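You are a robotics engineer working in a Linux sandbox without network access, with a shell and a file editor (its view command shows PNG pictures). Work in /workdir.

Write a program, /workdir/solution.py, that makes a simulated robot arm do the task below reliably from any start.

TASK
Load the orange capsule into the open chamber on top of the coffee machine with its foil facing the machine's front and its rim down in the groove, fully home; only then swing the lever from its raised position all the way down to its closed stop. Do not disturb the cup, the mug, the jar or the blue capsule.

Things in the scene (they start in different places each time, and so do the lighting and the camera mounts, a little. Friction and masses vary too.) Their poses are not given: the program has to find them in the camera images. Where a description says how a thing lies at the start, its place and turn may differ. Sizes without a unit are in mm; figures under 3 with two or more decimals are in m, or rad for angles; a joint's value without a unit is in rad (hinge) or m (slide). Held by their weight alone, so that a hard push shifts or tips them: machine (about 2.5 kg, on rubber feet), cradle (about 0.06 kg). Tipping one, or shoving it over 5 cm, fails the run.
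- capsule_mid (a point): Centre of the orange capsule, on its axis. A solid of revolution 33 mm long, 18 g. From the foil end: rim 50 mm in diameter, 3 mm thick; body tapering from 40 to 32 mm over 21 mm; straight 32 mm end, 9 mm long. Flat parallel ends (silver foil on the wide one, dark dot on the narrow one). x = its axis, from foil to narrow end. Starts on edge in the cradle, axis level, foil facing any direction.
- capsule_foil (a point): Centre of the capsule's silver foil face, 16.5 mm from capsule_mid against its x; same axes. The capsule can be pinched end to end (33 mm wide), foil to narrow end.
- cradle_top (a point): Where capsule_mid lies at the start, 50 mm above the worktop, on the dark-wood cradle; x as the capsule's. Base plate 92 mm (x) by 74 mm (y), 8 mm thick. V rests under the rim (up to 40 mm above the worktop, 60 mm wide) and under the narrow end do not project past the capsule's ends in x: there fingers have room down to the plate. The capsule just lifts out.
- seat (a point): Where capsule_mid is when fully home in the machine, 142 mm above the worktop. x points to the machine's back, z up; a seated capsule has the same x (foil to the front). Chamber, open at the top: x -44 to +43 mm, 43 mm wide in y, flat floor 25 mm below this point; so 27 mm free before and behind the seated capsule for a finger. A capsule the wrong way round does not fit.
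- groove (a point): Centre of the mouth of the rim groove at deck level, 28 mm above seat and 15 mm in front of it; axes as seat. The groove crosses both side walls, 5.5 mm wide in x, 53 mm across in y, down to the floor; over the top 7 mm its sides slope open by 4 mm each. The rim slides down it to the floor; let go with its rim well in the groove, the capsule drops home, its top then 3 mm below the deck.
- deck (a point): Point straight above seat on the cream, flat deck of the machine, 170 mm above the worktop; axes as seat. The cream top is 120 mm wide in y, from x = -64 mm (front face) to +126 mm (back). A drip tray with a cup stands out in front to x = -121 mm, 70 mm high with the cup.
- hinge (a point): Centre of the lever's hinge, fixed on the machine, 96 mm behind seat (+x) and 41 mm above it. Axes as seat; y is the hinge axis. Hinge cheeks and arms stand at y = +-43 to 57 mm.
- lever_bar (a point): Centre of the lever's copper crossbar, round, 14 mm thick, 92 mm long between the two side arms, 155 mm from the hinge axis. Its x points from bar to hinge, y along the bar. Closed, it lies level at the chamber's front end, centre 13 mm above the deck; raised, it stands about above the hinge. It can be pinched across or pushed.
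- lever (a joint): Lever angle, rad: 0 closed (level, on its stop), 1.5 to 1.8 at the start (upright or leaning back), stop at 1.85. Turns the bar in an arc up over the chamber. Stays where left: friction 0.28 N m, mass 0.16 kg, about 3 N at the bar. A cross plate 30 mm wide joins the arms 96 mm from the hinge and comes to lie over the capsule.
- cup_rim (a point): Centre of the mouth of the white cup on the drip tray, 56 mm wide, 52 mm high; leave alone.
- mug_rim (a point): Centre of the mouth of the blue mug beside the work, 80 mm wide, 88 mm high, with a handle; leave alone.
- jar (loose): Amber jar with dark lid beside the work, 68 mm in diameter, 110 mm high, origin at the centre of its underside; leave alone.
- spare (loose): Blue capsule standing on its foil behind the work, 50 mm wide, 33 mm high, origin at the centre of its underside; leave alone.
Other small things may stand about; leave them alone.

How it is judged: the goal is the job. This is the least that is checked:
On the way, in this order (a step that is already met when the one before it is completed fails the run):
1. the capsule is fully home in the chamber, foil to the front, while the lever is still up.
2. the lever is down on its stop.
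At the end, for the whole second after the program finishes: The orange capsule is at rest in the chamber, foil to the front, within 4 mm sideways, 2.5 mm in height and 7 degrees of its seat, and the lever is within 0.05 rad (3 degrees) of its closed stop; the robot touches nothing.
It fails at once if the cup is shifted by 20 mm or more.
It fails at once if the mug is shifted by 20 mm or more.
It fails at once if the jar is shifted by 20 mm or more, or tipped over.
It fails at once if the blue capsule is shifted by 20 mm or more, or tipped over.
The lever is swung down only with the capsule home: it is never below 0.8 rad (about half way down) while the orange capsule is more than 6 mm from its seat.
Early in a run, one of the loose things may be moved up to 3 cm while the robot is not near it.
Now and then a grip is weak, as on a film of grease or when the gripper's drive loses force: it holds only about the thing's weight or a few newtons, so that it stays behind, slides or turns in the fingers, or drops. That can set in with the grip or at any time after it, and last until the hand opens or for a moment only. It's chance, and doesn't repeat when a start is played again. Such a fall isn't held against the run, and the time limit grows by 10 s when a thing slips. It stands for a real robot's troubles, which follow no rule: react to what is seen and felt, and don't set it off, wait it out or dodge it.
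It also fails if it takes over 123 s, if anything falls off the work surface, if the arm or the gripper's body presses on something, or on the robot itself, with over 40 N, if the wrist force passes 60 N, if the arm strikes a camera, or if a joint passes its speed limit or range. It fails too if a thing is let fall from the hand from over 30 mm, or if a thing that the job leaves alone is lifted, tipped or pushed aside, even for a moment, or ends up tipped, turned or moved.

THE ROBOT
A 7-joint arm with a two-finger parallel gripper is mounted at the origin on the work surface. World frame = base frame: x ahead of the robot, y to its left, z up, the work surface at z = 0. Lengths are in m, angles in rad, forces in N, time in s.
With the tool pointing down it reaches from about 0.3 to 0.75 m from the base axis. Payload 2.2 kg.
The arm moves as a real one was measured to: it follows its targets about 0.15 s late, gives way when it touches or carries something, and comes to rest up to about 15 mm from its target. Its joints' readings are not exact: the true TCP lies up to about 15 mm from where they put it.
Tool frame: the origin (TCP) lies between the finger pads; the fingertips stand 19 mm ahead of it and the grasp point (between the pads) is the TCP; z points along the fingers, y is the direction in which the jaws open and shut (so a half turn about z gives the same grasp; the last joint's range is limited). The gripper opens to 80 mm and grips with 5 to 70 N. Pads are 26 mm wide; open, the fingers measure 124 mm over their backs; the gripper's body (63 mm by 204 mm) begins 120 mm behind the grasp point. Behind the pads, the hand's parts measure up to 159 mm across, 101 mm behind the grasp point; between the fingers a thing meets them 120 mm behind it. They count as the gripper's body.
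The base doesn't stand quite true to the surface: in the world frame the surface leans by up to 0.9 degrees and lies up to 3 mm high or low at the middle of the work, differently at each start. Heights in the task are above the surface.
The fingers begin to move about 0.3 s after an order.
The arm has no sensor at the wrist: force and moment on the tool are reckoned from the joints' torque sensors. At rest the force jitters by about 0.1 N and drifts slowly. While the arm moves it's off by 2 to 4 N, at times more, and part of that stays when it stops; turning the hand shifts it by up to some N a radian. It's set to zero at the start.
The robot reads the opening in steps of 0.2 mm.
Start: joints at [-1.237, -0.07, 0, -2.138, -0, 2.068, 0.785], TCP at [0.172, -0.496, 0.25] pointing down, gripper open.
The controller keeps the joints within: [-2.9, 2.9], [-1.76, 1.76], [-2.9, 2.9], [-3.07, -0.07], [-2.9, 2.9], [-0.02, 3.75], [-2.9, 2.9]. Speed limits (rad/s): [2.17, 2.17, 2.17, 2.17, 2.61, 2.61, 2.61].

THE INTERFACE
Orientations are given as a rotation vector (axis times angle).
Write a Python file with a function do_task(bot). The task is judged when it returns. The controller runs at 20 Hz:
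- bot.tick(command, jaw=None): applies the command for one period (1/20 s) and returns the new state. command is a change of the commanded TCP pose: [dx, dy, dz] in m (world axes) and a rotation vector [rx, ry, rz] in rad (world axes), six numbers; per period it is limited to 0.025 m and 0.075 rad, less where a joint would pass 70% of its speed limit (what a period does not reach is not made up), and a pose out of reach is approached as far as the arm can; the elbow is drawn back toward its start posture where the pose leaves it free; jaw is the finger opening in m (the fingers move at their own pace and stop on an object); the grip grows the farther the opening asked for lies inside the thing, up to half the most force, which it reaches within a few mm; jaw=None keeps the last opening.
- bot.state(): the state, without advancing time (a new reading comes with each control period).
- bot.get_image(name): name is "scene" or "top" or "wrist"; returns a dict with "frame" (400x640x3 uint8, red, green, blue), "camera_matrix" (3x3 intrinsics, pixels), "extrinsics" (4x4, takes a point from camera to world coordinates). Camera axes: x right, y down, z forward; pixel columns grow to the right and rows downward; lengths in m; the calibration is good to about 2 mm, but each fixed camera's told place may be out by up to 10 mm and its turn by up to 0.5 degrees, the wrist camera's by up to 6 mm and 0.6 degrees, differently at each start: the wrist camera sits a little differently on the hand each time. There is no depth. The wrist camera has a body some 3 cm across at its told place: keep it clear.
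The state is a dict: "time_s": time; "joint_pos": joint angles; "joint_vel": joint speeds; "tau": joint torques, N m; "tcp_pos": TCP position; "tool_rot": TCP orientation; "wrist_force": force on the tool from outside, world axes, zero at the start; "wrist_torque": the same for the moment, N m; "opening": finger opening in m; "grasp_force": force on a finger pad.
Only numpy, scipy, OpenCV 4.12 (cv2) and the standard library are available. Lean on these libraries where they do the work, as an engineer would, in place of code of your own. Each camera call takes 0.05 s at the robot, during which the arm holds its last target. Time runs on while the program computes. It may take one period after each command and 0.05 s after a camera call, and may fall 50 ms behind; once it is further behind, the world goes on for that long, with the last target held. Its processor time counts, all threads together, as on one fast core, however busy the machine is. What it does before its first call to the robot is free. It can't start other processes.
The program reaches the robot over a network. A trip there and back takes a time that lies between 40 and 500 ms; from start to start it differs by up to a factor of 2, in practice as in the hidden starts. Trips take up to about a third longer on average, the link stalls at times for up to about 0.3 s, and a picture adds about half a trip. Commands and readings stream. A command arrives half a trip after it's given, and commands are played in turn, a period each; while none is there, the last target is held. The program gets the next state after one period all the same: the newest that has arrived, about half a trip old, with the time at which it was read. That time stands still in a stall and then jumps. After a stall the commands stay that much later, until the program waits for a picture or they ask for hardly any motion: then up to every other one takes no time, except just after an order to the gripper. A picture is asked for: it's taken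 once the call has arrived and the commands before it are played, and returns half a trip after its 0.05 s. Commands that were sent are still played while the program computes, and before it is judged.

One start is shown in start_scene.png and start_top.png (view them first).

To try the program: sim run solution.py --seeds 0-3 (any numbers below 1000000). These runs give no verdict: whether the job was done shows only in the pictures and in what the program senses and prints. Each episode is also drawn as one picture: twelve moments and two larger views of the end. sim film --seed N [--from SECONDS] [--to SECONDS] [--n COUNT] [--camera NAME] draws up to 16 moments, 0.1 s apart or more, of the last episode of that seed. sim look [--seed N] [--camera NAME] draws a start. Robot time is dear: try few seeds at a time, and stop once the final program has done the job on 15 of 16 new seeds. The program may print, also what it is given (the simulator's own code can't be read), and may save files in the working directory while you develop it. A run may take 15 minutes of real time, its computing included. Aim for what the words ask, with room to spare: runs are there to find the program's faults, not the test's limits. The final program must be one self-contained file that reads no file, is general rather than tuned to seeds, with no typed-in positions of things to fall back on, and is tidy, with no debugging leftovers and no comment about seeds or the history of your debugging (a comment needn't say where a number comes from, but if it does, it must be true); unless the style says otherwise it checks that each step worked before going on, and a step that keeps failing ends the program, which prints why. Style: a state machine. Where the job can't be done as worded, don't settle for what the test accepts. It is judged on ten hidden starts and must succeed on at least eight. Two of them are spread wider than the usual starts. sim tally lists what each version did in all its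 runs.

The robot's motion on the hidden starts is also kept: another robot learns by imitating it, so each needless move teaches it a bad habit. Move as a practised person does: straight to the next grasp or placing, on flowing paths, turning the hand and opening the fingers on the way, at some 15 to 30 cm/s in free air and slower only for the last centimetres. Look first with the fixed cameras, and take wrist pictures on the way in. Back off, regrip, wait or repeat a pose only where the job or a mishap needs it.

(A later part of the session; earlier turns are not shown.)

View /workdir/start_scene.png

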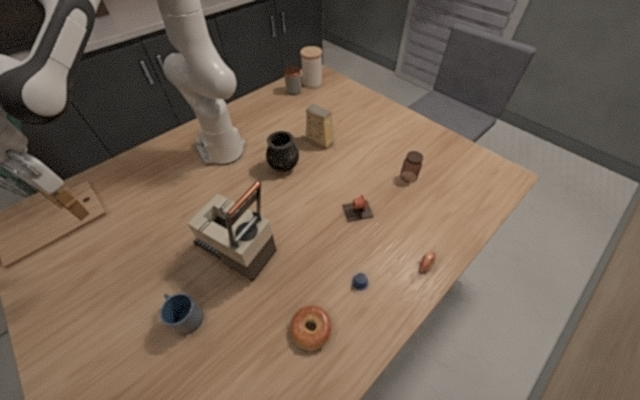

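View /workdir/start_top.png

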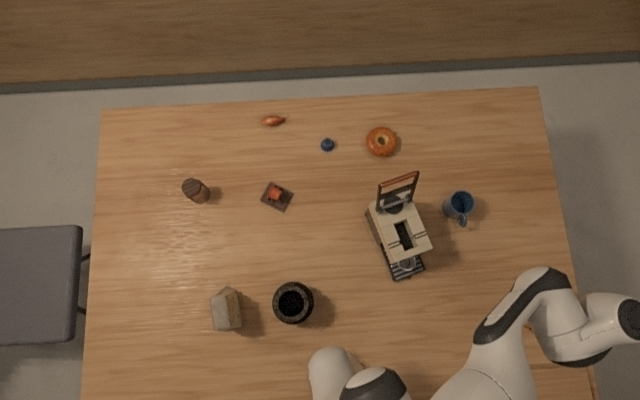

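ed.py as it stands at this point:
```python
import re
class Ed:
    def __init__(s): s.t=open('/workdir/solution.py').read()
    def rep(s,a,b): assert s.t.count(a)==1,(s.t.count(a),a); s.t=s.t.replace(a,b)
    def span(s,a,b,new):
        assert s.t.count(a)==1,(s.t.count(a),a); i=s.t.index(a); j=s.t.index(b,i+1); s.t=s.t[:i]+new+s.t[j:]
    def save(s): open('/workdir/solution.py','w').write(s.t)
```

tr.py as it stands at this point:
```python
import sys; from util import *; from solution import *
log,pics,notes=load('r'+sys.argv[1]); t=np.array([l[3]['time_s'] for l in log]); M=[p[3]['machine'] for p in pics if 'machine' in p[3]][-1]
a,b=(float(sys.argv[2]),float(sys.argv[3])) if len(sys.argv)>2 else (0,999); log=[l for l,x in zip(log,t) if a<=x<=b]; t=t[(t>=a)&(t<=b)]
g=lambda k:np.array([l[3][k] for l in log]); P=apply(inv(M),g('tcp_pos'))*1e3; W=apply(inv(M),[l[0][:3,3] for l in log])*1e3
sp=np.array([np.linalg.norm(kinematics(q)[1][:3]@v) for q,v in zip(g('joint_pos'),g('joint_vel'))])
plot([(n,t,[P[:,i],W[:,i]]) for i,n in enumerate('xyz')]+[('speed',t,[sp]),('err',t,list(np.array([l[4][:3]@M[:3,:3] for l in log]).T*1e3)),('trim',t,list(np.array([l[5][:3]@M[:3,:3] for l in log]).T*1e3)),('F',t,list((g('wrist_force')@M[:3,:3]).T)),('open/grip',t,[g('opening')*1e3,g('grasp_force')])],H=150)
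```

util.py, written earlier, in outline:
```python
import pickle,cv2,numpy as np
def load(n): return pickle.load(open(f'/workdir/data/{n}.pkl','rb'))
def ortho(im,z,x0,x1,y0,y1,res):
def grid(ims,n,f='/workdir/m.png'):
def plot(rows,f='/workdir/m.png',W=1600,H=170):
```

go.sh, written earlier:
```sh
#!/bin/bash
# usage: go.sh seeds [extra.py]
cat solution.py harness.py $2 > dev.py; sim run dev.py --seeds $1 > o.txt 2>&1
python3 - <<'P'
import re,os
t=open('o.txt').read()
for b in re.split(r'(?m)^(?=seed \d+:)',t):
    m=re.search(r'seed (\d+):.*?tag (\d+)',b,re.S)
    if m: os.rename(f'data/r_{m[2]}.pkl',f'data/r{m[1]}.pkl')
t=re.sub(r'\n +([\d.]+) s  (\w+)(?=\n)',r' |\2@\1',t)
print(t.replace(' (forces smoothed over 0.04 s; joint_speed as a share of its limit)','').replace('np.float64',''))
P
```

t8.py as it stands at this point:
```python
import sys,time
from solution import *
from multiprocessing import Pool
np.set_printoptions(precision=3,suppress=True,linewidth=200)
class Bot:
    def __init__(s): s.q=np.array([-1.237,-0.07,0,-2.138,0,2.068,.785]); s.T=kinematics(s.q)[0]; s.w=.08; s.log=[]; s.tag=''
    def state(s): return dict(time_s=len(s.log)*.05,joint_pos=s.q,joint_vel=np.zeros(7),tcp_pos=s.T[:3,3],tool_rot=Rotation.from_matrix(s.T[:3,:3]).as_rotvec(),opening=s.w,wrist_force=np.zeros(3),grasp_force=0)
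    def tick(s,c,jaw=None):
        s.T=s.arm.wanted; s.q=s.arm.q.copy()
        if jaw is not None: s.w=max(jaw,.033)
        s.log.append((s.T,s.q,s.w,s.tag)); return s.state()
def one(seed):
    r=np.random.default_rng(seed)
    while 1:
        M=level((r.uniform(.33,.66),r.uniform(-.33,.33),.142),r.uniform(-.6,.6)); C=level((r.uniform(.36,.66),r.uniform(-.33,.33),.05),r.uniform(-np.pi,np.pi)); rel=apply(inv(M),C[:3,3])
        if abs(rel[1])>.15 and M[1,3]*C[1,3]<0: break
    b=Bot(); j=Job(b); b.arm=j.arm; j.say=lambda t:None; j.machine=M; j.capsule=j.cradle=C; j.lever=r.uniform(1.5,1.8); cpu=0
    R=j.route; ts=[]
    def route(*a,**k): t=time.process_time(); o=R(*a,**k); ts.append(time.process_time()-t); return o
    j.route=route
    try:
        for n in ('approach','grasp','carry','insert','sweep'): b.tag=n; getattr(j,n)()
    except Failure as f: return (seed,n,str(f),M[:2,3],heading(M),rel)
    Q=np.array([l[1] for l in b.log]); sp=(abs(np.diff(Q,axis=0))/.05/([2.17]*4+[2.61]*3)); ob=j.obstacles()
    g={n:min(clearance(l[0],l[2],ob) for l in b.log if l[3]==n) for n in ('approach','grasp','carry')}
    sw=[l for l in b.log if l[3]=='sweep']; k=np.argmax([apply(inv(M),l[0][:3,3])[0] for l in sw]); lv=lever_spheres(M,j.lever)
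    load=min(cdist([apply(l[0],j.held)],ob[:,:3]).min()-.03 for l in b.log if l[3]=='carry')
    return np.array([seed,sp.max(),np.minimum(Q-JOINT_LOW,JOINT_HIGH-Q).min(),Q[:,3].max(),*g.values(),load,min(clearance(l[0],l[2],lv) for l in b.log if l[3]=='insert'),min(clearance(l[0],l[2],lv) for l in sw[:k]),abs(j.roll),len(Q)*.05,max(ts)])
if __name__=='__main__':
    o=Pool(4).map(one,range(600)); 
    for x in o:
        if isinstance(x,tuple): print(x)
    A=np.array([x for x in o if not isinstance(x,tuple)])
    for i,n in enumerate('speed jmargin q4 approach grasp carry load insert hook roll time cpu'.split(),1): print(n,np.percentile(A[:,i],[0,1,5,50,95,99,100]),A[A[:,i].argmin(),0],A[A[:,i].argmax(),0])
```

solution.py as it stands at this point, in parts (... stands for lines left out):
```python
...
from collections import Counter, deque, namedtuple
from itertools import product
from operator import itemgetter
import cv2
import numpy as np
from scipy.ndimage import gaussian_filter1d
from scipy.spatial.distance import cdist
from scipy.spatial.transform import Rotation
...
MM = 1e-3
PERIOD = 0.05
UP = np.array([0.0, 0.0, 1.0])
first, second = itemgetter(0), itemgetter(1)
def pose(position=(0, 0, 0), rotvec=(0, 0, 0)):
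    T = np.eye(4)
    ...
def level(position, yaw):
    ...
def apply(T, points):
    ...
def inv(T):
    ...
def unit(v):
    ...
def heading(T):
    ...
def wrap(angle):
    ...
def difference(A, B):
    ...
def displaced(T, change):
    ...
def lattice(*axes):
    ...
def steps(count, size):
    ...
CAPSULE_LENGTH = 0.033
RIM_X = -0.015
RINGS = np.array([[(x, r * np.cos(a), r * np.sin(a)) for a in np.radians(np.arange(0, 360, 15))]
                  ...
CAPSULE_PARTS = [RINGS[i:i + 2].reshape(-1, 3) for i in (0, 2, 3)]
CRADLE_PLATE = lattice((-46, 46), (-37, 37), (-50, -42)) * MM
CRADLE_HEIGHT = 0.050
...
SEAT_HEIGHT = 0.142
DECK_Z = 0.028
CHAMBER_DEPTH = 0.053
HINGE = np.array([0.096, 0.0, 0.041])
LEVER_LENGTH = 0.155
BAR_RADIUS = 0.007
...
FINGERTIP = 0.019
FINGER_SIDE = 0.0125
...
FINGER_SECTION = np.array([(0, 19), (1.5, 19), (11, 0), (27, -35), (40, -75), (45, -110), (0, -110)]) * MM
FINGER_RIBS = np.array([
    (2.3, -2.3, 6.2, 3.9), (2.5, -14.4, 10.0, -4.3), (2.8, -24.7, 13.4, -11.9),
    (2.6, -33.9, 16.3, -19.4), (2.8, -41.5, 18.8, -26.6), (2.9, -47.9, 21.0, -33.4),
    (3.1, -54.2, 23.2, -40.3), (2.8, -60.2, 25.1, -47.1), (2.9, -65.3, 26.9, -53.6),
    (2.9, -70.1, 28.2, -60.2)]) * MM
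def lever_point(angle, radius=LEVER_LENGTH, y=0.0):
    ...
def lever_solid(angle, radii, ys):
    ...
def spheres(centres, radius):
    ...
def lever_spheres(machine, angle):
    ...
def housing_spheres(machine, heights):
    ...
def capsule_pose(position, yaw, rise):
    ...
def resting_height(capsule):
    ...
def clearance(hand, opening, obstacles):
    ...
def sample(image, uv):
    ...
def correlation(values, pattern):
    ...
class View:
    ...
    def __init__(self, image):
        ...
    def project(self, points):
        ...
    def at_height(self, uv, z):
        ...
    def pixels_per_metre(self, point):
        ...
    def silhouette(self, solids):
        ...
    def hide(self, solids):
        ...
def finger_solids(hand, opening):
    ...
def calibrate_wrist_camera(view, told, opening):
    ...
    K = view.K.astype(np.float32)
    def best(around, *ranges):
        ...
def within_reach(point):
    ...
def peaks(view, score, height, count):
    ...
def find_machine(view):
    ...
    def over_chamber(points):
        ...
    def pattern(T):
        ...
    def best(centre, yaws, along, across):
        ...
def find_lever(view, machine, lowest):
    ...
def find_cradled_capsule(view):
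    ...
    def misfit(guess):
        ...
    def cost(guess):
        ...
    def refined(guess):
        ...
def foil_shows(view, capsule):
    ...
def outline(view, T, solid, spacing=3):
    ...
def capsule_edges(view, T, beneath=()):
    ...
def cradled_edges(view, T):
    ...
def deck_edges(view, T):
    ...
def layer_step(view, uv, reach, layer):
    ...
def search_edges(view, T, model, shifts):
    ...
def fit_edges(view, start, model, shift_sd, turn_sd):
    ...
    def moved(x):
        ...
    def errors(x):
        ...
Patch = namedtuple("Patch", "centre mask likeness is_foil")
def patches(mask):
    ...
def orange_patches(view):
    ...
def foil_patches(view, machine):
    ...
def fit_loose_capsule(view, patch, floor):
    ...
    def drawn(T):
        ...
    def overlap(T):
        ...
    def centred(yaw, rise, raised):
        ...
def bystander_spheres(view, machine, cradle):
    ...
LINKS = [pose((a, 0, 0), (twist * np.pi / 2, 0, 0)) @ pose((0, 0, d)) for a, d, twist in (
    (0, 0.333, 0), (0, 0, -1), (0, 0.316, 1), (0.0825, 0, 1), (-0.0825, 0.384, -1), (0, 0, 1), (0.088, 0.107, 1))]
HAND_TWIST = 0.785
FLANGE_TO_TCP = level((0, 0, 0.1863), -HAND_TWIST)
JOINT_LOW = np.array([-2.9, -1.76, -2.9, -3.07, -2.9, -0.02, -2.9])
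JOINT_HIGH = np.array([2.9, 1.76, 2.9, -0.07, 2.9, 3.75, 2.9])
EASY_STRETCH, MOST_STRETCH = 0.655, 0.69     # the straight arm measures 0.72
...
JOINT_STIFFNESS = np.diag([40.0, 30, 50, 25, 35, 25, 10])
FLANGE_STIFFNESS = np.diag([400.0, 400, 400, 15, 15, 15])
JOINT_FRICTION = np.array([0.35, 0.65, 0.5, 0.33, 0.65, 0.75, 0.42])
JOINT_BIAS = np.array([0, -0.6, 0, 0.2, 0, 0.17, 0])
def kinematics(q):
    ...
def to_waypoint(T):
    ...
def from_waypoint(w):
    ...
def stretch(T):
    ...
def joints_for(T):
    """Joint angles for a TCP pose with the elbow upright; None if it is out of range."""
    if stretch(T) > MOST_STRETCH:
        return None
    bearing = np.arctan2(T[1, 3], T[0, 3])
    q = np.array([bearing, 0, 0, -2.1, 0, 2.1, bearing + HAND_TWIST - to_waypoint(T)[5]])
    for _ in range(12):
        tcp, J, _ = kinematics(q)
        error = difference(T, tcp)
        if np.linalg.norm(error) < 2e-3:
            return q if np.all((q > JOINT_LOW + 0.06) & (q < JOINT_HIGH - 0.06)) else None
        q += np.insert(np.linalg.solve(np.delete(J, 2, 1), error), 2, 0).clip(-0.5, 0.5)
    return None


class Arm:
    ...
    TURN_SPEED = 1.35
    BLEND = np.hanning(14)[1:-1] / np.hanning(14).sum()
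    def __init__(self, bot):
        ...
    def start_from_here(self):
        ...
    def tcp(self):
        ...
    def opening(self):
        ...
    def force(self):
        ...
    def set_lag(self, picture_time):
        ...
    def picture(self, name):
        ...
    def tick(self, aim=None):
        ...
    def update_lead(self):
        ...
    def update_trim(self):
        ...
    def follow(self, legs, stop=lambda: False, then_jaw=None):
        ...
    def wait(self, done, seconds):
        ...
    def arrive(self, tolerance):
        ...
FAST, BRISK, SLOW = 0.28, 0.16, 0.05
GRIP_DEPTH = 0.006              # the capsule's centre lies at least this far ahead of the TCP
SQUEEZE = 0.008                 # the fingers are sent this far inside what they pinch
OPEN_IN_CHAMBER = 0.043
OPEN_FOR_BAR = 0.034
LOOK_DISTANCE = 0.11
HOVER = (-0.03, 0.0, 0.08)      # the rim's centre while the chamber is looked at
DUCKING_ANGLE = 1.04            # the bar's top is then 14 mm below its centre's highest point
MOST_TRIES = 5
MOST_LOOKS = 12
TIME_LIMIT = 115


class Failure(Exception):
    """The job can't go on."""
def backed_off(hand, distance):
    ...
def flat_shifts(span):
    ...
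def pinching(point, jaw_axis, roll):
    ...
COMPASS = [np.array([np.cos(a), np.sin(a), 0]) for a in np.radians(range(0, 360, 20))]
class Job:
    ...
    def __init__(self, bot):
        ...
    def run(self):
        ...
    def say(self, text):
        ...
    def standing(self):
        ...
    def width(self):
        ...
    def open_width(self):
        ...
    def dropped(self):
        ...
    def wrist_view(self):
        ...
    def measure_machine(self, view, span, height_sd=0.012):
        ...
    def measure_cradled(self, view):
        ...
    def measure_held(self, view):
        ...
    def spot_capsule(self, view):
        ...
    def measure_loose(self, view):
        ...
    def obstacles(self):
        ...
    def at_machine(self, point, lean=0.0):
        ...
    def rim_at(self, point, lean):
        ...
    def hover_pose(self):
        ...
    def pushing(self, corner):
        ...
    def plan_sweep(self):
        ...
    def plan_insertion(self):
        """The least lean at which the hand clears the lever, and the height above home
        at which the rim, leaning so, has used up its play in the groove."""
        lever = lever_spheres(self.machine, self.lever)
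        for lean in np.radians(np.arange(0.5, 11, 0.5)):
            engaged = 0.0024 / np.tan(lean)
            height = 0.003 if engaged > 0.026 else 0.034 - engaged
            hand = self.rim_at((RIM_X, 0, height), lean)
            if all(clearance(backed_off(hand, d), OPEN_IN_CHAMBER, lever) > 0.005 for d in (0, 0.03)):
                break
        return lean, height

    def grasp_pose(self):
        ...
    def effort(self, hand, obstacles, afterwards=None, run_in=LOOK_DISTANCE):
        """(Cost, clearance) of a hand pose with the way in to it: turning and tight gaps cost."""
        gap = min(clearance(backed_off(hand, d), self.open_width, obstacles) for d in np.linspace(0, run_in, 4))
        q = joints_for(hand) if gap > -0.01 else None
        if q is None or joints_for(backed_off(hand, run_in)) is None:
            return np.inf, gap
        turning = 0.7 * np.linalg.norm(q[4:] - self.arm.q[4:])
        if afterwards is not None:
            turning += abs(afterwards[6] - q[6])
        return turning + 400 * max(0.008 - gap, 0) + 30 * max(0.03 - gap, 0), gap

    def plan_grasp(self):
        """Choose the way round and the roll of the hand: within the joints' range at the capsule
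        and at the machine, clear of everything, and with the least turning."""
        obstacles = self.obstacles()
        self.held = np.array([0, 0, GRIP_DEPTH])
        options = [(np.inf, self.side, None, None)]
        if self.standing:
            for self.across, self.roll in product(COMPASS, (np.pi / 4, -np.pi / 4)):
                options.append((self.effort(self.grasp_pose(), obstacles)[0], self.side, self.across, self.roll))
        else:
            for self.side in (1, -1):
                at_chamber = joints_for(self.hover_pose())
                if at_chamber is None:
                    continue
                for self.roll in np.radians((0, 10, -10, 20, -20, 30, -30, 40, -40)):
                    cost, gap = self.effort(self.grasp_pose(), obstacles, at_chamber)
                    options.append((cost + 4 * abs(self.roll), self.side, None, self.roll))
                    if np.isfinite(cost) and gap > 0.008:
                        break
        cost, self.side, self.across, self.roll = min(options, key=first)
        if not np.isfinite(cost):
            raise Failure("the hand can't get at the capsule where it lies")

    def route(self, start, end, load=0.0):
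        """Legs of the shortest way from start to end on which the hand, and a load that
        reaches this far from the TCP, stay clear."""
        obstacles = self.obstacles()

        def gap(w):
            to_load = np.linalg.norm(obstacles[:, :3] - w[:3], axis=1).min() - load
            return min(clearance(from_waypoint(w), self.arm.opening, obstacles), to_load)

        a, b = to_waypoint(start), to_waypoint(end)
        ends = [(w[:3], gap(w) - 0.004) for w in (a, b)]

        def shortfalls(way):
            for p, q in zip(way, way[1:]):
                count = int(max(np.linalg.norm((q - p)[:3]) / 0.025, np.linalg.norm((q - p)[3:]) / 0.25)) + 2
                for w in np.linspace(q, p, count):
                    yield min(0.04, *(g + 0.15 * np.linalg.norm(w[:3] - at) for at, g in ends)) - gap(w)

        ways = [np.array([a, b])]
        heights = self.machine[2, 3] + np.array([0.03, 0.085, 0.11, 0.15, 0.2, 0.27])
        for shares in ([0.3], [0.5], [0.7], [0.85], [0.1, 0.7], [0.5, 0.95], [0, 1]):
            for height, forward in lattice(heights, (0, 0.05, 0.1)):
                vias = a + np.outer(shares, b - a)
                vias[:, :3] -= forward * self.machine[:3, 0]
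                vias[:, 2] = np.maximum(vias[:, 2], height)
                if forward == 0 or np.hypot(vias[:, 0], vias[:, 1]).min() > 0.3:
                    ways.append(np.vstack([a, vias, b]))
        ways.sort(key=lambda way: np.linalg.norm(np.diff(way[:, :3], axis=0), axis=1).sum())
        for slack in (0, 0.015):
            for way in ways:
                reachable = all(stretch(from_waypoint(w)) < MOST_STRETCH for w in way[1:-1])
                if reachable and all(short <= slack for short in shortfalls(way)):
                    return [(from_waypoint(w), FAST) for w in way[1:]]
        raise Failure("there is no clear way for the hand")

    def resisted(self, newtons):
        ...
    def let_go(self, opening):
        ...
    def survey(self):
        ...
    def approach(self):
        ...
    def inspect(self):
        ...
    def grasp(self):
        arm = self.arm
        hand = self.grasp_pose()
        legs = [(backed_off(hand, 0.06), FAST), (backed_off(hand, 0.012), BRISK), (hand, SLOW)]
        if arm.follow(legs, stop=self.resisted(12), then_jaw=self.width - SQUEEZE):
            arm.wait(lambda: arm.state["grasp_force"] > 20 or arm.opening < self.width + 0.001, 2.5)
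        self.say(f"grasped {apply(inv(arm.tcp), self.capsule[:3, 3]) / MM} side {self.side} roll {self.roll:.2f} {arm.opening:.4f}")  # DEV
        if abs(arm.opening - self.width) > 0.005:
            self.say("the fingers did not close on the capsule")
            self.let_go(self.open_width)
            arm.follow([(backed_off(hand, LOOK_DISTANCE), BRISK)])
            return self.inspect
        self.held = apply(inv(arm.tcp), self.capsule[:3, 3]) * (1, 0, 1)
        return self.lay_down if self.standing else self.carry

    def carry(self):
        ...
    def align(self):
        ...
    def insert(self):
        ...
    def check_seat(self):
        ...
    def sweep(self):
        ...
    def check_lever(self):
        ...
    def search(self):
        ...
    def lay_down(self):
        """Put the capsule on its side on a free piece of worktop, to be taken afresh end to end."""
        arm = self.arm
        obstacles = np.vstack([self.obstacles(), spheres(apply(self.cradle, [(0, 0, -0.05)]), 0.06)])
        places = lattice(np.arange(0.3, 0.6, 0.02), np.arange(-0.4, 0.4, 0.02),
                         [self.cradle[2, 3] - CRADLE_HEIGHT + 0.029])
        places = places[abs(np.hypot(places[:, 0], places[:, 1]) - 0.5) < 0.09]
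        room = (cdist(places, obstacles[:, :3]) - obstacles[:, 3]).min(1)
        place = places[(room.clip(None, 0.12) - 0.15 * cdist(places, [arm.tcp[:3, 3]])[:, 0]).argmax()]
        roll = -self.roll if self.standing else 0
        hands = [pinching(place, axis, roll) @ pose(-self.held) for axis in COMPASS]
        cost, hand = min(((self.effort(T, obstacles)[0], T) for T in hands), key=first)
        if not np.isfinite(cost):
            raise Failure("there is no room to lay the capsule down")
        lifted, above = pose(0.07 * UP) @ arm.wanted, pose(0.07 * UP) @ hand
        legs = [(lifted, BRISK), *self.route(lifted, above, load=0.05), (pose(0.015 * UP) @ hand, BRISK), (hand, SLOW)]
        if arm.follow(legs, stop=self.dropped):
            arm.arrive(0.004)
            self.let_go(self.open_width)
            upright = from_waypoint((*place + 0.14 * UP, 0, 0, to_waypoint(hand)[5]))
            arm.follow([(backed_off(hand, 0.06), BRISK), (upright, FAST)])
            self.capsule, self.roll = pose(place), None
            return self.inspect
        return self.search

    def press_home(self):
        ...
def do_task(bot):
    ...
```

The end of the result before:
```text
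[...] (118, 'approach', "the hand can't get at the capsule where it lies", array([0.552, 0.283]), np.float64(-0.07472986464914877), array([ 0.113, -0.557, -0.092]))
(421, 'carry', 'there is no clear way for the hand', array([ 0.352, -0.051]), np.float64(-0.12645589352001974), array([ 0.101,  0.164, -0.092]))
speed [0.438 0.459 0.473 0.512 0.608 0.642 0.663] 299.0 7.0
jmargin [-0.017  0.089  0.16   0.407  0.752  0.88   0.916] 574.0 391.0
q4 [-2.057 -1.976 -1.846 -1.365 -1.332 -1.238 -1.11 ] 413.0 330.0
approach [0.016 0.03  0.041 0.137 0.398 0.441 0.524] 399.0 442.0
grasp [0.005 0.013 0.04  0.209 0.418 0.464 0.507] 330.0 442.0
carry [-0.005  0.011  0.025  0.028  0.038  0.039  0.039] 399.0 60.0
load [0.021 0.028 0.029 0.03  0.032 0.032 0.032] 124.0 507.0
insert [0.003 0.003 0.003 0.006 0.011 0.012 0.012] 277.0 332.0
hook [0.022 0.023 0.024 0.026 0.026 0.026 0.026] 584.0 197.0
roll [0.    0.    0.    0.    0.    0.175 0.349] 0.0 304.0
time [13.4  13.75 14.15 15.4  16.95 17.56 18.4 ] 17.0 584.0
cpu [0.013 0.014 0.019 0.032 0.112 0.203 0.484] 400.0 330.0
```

```bash
cd /workdir; python3 - <<'E'
from ed import *
e=Ed()
e.rep("turning += abs(afterwards[6] - q[6])","turning += abs(afterwards - q[6])")
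e.rep('''        """(Cost, clearance) of a hand pose with the way in to it: turning and tight gaps cost."""''','''        """(Cost, clearance) of a hand pose with the way in to it. Tight gaps cost, and so does
        turning the wrist: to get there, and on to the last joint's angle afterwards."""''')
e.rep('''                if at_chamber is None:
                    continue
''','''                afterwards, regrip = (None, 10) if at_chamber is None else (at_chamber[6], 0)
''')
e.rep("obstacles, at_chamber)","obstacles, afterwards)")
e.rep("(cost + 4 * abs","(cost + regrip + 4 * abs")
e.rep("return self.lay_down if self.standing else self.carry","return self.lay_down if self.standing or joints_for(self.hover_pose()) is None else self.carry")
e.rep("        roll = -self.roll if self.standing else 0\n","        foil_to_robot = HAND_TWIST - self.side * np.pi / 2\n        roll, turn = (-self.roll, None) if self.standing else (0, foil_to_robot)\n")
e.rep("self.effort(T, obstacles)[0]","self.effort(T, obstacles, turn)[0]")
e.rep("for height, forward in lattice(heights, (0, 0.05, 0.1)):","for height, detour in product(heights, ((0, 0), (-0.05, 0), (-0.1, 0), (0, away))):")
e.rep("vias[:, :3] -= forward * self.machine[:3, 0]","vias[:, :3] += self.machine[:3, :2] @ detour")
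e.rep("if forward == 0 or","if not any(detour) or")
e.rep("        ways = [np.array([a, b])]\n","        ways = [np.array([a, b])]\n        away = 0.05 * np.sign(apply(inv(self.machine), (a + b)[:3] / 2)[1])\n")
e.rep("[0.1, 0.7], [0.5, 0.95], [0, 1])","[0.1, 0.7], [0.5, 0.95], [0], [0, 1])")
e.rep("q > JOINT_LOW + 0.06) & (q < JOINT_HIGH - 0.06)","q > JOINT_LOW + 0.09) & (q < JOINT_HIGH - 0.09)")
e.rep("for slack in (0, 0.015):","for slack in (0, 0.01):")
e.save()
s=open('t8.py').read()
s=s.replace("b.tag=n; getattr(j,n)()","\n            b.tag=n\n            if getattr(j,n)()==j.lay_down: raise Failure('regrip')").replace("    return np.array([seed","    m=np.minimum(Q-JOINT_LOW,JOINT_HIGH-Q); i,k2=np.unravel_index(m.argmin(),m.shape)\n    if m.min()<.06 or g['carry']<.005: print(seed,b.log[i][3],Q[i],M[:2,3],rel,g)\n    return np.array([seed")
open('t8.py','w').write(s)
E
OMP_NUM_THREADS=1 python3 t8.py; ./go.sh 18,15,24,25 | grep -v drawn
```

```text
330 sweep [-0.03  -0.347  0.03  -2.563  0.013  2.216  0.407] [0.47  0.021] [ 0.104 -0.158 -0.092] {'approach': np.float64(0.03693054230756164), 'grasp': np.float64(0.004568523752049115), 'carry': np.float64(0.004651320773163832)}
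(66, 'grasp', 'regrip', array([0.635, 0.127]), np.float64(-0.512478268524861), array([-0.005, -0.17 , -0.092]))
(118, 'grasp', 'regrip', array([0.552, 0.283]), np.float64(-0.07472986464914877), array([ 0.113, -0.557, -0.092]))
speed [0.438 0.459 0.473 0.512 0.607 0.645 0.663] 299.0 7.0
jmargin [0.07  0.1   0.17  0.407 0.761 0.88  0.916] 389.0 391.0
q4 [-2.057 -1.976 -1.842 -1.365 -1.332 -1.238 -1.11 ] 413.0 330.0
approach [0.016 0.03  0.04  0.137 0.398 0.441 0.524] 399.0 442.0
grasp [0.005 0.012 0.04  0.208 0.417 0.464 0.507] 330.0 442.0
carry [0.005 0.012 0.025 0.028 0.038 0.039 0.039] 330.0 60.0
load [0.028 0.029 0.03  0.031 0.032 0.032 0.032] 22.0 507.0
insert [0.003 0.003 0.003 0.006 0.011 0.012 0.012] 277.0 332.0
hook [0.023 0.023 0.024 0.026 0.026 0.026 0.026] 507.0 197.0
roll [0.    0.    0.    0.    0.    0.175 0.349] 0.0 304.0
time [13.4  13.75 14.15 15.4  16.95 17.45 18.15] 17.0 428.0
cpu [0.018 0.021 0.024 0.047 0.151 0.283 0.751] 68.0 421.0
seed 18: ran (20.92 s, 0.28 s of it while the program computed)
  peaks: {'wrist_N': 7.59, 'joint_speed': 0.54}
  printed: |survey@0.00
      0.73 s  lag 9 match 0.91 score 0.95 lever 1.670 |approach@0.73 |inspect@3.98
      4.62 s  capsule [(1.0), (0.49)] [  6.7 -18.5   7.1 -13.2 -24.   19.9] |grasp@4.62
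      6.73 s  grasped [ 1.2 -0.4  5.2] side 1 roll 0.00 0.0322 |carry@6.73 |align@8.78
      9.22 s  held [ 4.1 -0.1  5.6] [ 1.2 -0.   5.2] 1.00
      9.22 s  machine [  1.2   7.6   4.2  -7.6 -13.5   6. ] 1.00 |insert@9.22
     11.22 s  in [-0.6  0.5  3.3 -2.2  8.6 -0.2] lean 2.5 h 0.003 reached 0.0069 |check_seat@12.92
     13.36 s  machine [-0.2 -0.3  0.1  1.8  2.   1.2] 1.00
     13.36 s  seat [0.8 0.8 1.5] 0.97 |sweep@13.36
     18.06 s  down [-0.8 -2.1  6.5] |check_lever@19.07
     19.50 s  machine [ 0.5 -0.3  0.1  7.5 13.9 -1.1] 1.00
     19.50 s  lever 0.025 0.28 short -5.3 -1.7
     19.50 s  done: the capsule is home and the lever is on its stop
    tag 2684077
seed 15: ran (21.57 s, 0.36 s of it while the program computed)
  peaks: {'wrist_N': 7.66, 'joint_speed': 0.52}
  printed: |survey@0.00
      0.81 s  lag 9 match 0.87 score 0.91 lever 1.570 |approach@0.81 |inspect@4.07
      4.58 s  capsule [(1.0), (0.51)] [  9.8  -9.2   2.9  11.  -11.3  13.1] |grasp@4.58
      6.83 s  grasped [0.2 0.1 5.9] side 1 roll 0.00 0.0312 |carry@6.83 |align@8.94
      9.71 s  held [-0.1  0.3  6.9] [0.2 0.  5.9] 1.00
      9.71 s  machine [-4.  -6.  -4.4 -1.8 -1.9 -5.8] 0.95 |insert@9.71
     11.70 s  in [-0.9  1.   2.7 -0.2  4.7  0.5] lean 6.5 h 0.013 reached 0.0174 |check_seat@13.39
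     13.97 s  machine [-1.1  0.9  1.7  1.7  5.4 -2. ] 0.97
     13.97 s  seat [ 0.5 -0.1  3.4] 1.00 |sweep@13.97
     18.61 s  down [-2.8  1.9  6.6] |check_lever@19.60
     20.13 s  machine [-1.3  0.3 -0.1 -0.4 -5.5 -3.4] 1.00
     20.13 s  lever 0.035 0.20 short -2.9 2.1
     20.13 s  done: the capsule is home and the lever is on its stop
    tag 3768845
seed 24: ran (21.8 s, 0.28 s of it while the program computed)
  peaks: {'wrist_N': 7.96, 'joint_speed': 0.5}
  printed: |survey@0.00
      0.95 s  lag 10 match 0.88 score 0.94 lever 1.635 |approach@0.95 |inspect@3.46
      4.04 s  capsule [(1.0), (0.52)] [ 16.9 -21.3   5.  -13.8 -21.1 -22.9] |grasp@4.04
      6.25 s  grasped [ 0.4 -0.2  5.9] side 1 roll 0.00 0.0322 |carry@6.25 |align@9.18
      9.79 s  held [-2.9 -0.1  8.8] [ 0.4 -0.   5.9] 1.00
      9.79 s  machine [  1.    3.4   5.8  -1.6 -13.2  15.5] 1.00 |insert@9.79
     11.84 s  in [-0.3  0.4  3.2 -2.3  8.8  2.8] lean 4.0 h 0.003 reached 0.0073 |check_seat@13.53
     14.08 s  machine [ 0.2 -0.1  0.1  0.8  1.1 -1.4] 1.00
     14.08 s  seat [0.9 0.8 2.2] 1.00 |sweep@14.08
     18.78 s  down [-0.3 -1.8  6.1] |check_lever@19.78
     20.35 s  machine [ 1.2 -0.3 -0.1  0.6 10.1 -0.9] 1.00
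     20.35 s  lever 0.015 0.29 short -4.3 -2.0
     20.35 s  done: the capsule is home and the lever is on its stop
    tag 5433476
seed 25: ran (20.14 s, 0.4 s of it while the program computed)
  peaks: {'wrist_N': 8.75, 'joint_speed': 0.49}
  printed: |survey@0.00
      0.57 s  lag 7 match 0.86 score 0.90 lever 1.600 |approach@0.57 |inspect@3.89
      4.25 s  capsule [(0.99), (0.5)] [ 22.2  -5.1   7.3 -10.6 -10.3 -30.9] |grasp@4.25
      6.33 s  grasped [ 0.7 -1.5  8.2] side -1 roll 0.00 0.0310 |carry@6.33 |align@8.43
      8.90 s  held [-4.1  0.3 12.2] [ 0.7 -0.   8.2] 0.88
      8.90 s  machine [-10.8  -2.8  -1.7  -2.5   1.4   2.3] 0.94 |insert@8.90
     10.85 s  in [ 0.5  1.   2.6 -0.7 -0.3 -9.1] lean 5.0 h 0.003 reached 0.0069 |check_seat@12.44
     12.79 s  machine [ 0.3 -0.5  1.5  1.  -1.5 -8.1] 0.92
     12.79 s  seat [ 1.1 -0.9 -2.5] 0.96 |sweep@12.79
     17.39 s  down [-2.   0.5  9.3] |check_lever@18.39
     18.75 s  machine [-0.2 -2.1 -0.1  1.5 -1.8 -6.5] 1.00
     18.75 s  lever 0.040 0.23 short -1.6 1.6
     18.75 s  done: the capsule is home and the lever is on its stop
    tag 9545824
4 run
```

```bash
cd /workdir; python3 - <<'E'
from ed import *
e=Ed()
e.rep("height = 0.003 if engaged > 0.026 else 0.034 - engaged","height = 0.003 if engaged > 0.026 else min(0.034 - engaged, HIGHEST_RELEASE)")
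e.rep("MOST_TRIES = 5","HIGHEST_RELEASE = 0.016         # of the rim above home; the pads give where the groove has no more play\nMOST_TRIES = 5")
e.save()
E
cat > x.py <<'E'

_c=Job.check_seat;_p=Job.press_home
def check_seat(s):
    n=_c(s); return s.press_home if s.visits['check_seat']==1 else n
def press_home(s):
    _p(s); s.arm.wait(lambda:False,1); return s.check_seat
Job.check_seat=check_seat;Job.press_home=press_home
E
./go.sh 2,3,14 x.py | grep -v -e drawn -e machine -e grasped -e capsule; python3 tr.py 3 9 30
```

View /workdir/m.png

```text
seed 2: ran (28.82 s, 0.36 s of it while the program computed)
  peaks: {'wrist_N': 9.48, 'joint_speed': 0.51}
  printed: |survey@0.00
      0.76 s  lag 9 match 0.90 score 0.96 lever 1.530 |approach@0.76 |inspect@4.59
     11.40 s  held [3.  0.3 5.2] [ 0.5 -0.   4.9] 1.00
     13.20 s  in [-0.1  0.5  1.6  1.6  1.7 -2.8] lean 8.5 h 0.016 reached 0.0199 |check_seat@14.83
     15.31 s  seat [ 0.9 -1.7 -4.5] 1.00 |press_home@15.31
     18.73 s  pressed -1.7 |check_seat@20.62
     21.20 s  seat [ 1.7 -2.1 -2.8] 1.00 |sweep@21.20
     25.87 s  down [-0.7  2.3  7.8] |check_lever@26.86
     27.40 s  lever 0.015 0.26 short -3.7 0.1
    tag 6011120
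seed 3: ran (37.15 s, 0.75 s of it while the program computed)
  peaks: {'wrist_N': 10.74, 'joint_speed': 0.5}
  printed: |survey@0.00
      0.89 s  lag 10 match 0.90 score 0.91 lever 1.490 |approach@0.89 |inspect@3.17
      9.84 s  spot top [ 399.4 -161.    19.1] |inspect@11.33
     19.23 s  held [-2.3  0.1  6.3] [-0.1 -0.   5.5] 1.00
     21.05 s  in [-0.6 -0.3  3.4 -3.2  7.2  3.5] lean 10.5 h 0.016 reached 0.0221 |check_seat@22.77
     23.32 s  seat [0.5 1.  1.3] 1.00 |press_home@23.32
     26.88 s  pressed -3.0 |check_seat@28.80
     29.40 s  seat [1.  1.4 1.7] 1.00 |sweep@29.40
     34.10 s  down [-2.7  1.3  2.9] |check_lever@35.10
     35.64 s  lever 0.015 0.25 short -6.1 -1.5
    tag 3179636
seed 14: ran (26.04 s, 0.26 s of it while the program computed)
  peaks: {'wrist_N': 12.15, 'joint_speed': 0.53}
  printed: |survey@0.00
      0.62 s  lag 8 match 0.86 score 0.93 lever 1.545 |approach@0.62 |inspect@3.33
      9.06 s  held [-1.6  0.5  5.3] [-0.3 -0.   5.1] 1.00
     10.81 s  in [-0.1  0.8  3.7  3.6  9.7  0.3] lean 7.5 h 0.016 reached 0.0214 |check_seat@12.41
     12.78 s  seat [ 0.8 -0.1  0.3] 0.96 |press_home@12.78
     16.09 s  pressed -2.0 |check_seat@17.97
     18.38 s  seat [ 1.2 -0.2  1.3] 0.96 |sweep@18.38
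     23.06 s  down [-1.9  0.4  8.7] |check_lever@24.07
     24.63 s  lever 0.040 0.20 short -5.1 -3.6
    tag 9083030
3 run
```

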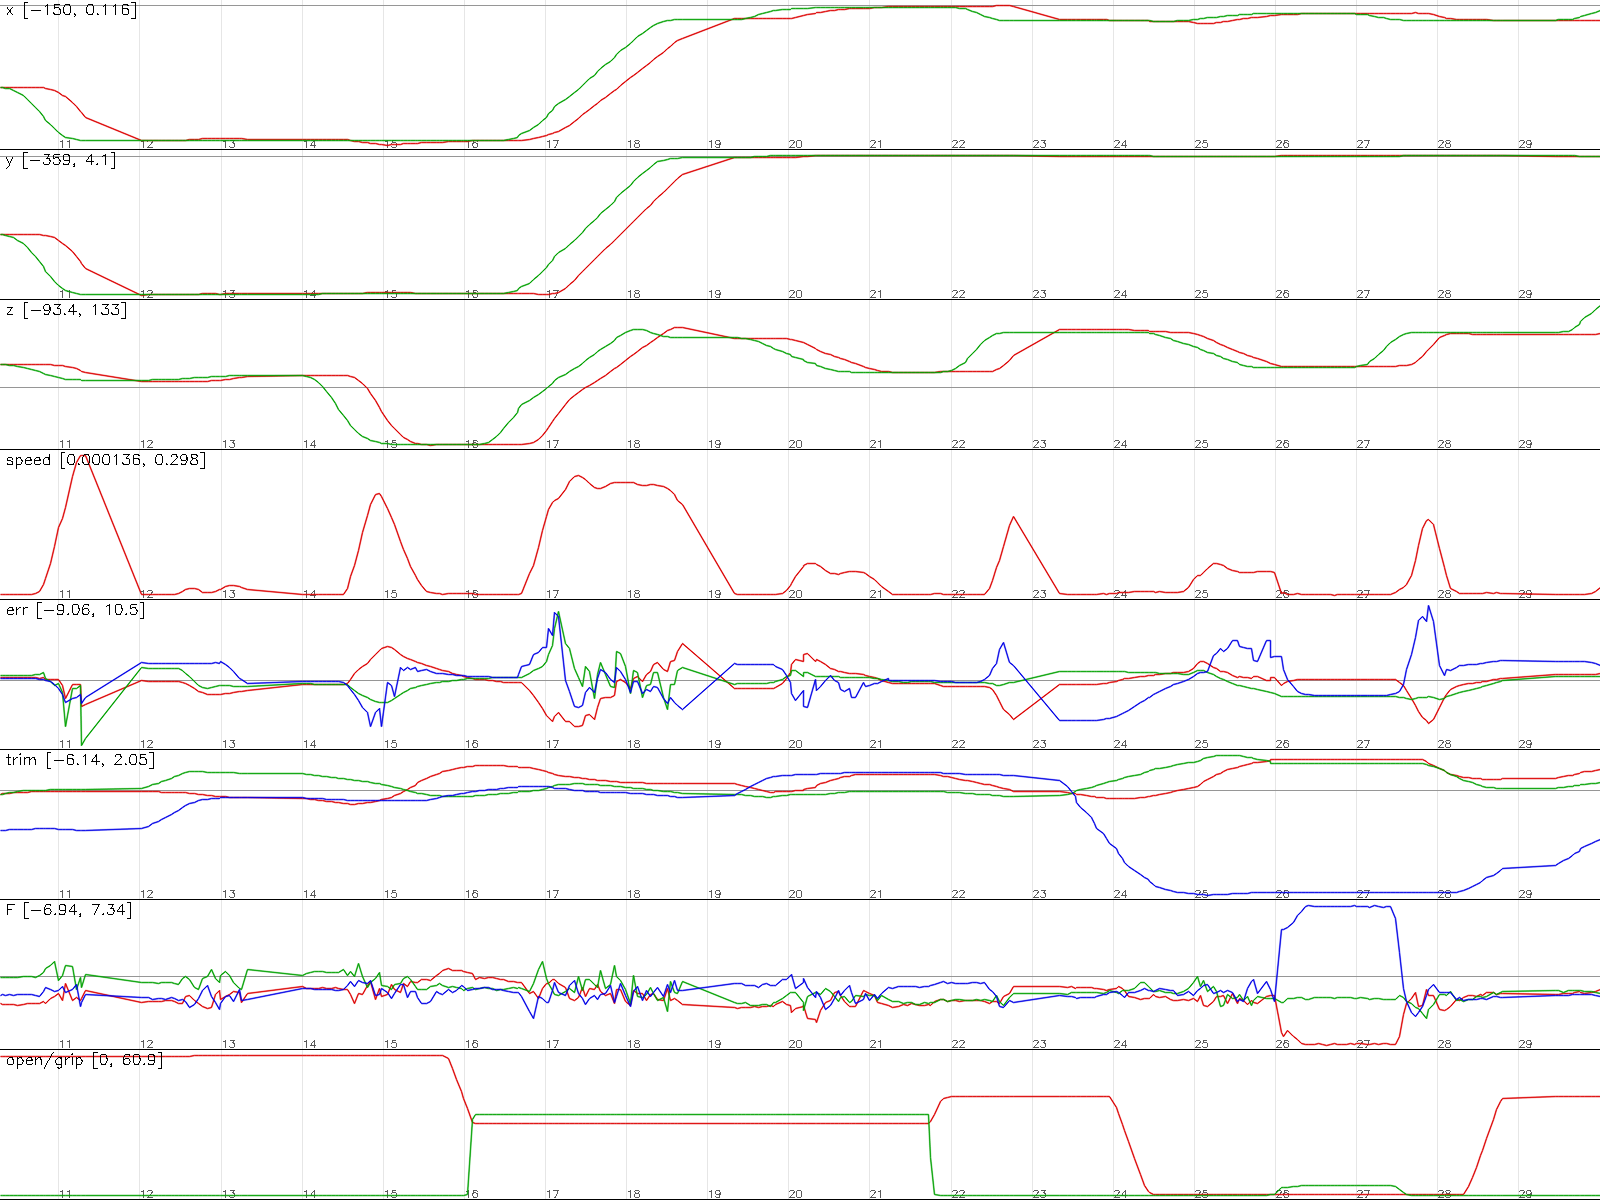

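```bash
cd /workdir; sed -n '/seed 3:/,/held/p' o.txt; python3 - <<'E'
from util import *
log=load('r3')[0]
for l in log:
    s=l[3]
    if 5.7<s['time_s']<7.8: print('%.2f z %.1f open %.1f F %.1f'%(s['time_s'],s['tcp_pos'][2]*1e3,s['opening']*1e3,s['grasp_force']),end=' | ')
print()
import glob
for f in sorted(glob.glob('data/r[0-9]*.pkl')):
    log,p,n=load(f[5:-4]); i=[k for k,x in enumerate(n) if x[1]=='carry'][-1]; g=[l[3]['grasp_force'] for l in log[n[i][0]-1:n[i+1][0]+25]]; print(f[5:-4],np.round(g[:3]),round(min(g[3:])),end='; ')
E
```

```text
seed 3: ran (37.15 s, 0.75 s of it while the program computed)
  peaks (forces smoothed over 0.04 s; joint_speed as a share of its limit): {'wrist_N': 10.74, 'joint_speed': 0.5}
  printed:
      0.00 s  survey
      0.89 s  lag 10 match 0.90 score 0.91 lever 1.490
      0.89 s  approach
      3.17 s  inspect
      3.76 s  capsule [np.float64(1.0), np.float64(0.51)] [  6.    0.2  -0.9 -15.4 -22.1  22. ]
      3.76 s  grasp
      5.97 s  grasped [0.1 0.3 6.3] side 1 roll 0.00 0.0312
      5.97 s  carry
      7.60 s  search
      9.84 s  spot top [ 399.4 -161.    19.1]
     11.33 s  inspect
     11.96 s  capsule [np.float64(1.0), np.float64(0.31)] [    1.2     1.8    30.8    30.    -26.1 -2275.5]
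     11.96 s  approach
     13.32 s  inspect
     13.91 s  capsule [np.float64(1.0), np.float64(0.53)] [ 0.2  0.6 -0.9  2.  -4.7  0.1]
     13.91 s  grasp
     16.10 s  grasped [-0.1 -0.4  5.5] side 1 roll 0.00 0.0314
     16.10 s  carry
     18.68 s  align
     19.23 s  held [-2.3  0.1  6.3] [-0.1 -0.   5.5] 1.00
5.73 z 55.3 open 53.3 F 0.0 | 5.80 z 55.3 open 46.8 F 0.0 | 5.83 z 55.3 open 44.4 F 0.0 | 5.87 z 55.3 open 40.4 F 0.0 | 5.92 z 55.4 open 34.6 F 0.0 | 5.97 z 55.4 open 31.2 F 35.0 | 6.03 z 55.4 open 31.2 F 35.0 | 6.08 z 55.4 open 31.2 F 35.0 | 6.13 z 55.4 open 31.0 F 35.0 | 6.18 z 55.4 open 32.6 F 6.0 | 6.24 z 55.4 open 33.0 F 0.9 | 6.28 z 55.4 open 33.0 F 0.7 | 6.33 z 55.4 open 33.0 F 0.6 | 6.40 z 55.4 open 33.0 F 0.6 | 6.44 z 55.4 open 33.0 F 0.6 | 6.49 z 55.4 open 33.0 F 0.6 | 6.54 z 55.4 open 33.0 F 0.6 | 6.58 z 55.4 open 33.0 F 0.6 | 6.62 z 55.5 open 33.0 F 0.6 | 6.65 z 55.6 open 33.0 F 0.6 | 6.70 z 56.6 open 33.0 F 0.6 | 6.80 z 62.1 open 33.0 F 0.6 | 6.84 z 66.4 open 33.0 F 0.6 | 6.88 z 70.6 open 33.0 F 0.6 | 6.91 z 75.6 open 32.8 F 0.6 | 6.97 z 87.2 open 30.4 F 0.0 | 7.06 z 102.9 open 25.9 F 0.0 | 7.10 z 110.3 open 25.3 F 0.0 | 7.15 z 118.6 open 25.1 F 0.0 | 7.21 z 127.1 open 25.1 F 0.0 | 7.26 z 133.4 open 24.9 F 0.0 | 7.31 z 138.9 open 24.9 F 0.0 | 7.32 z 139.7 open 24.9 F 0.0 | 7.32 z 139.7 open 24.9 F 0.0 | 7.43 z 149.9 open 24.9 F 0.0 | 7.50 z 155.1 open 24.9 F 0.0 | 7.55 z 159.0 open 24.9 F 0.0 | 7.60 z 162.9 open 24.9 F 0.0 | 7.65 z 166.9 open 24.9 F 0.0 | 7.70 z 171.1 open 24.9 F 0.0 | 7.75 z 175.2 open 24.9 F 0.0 | 7.78 z 177.2 open 24.9 F 0.0 | 
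r0 [13. 35. 35.] 35; r1 [35. 35. 35.] 35; r10 [14. 35. 35.] 35; r11 [29. 35. 35.] 35; 
Traceback (most recent call last):
  File "<stdin>", line 9, in <module>
IndexError: list index out of range
```

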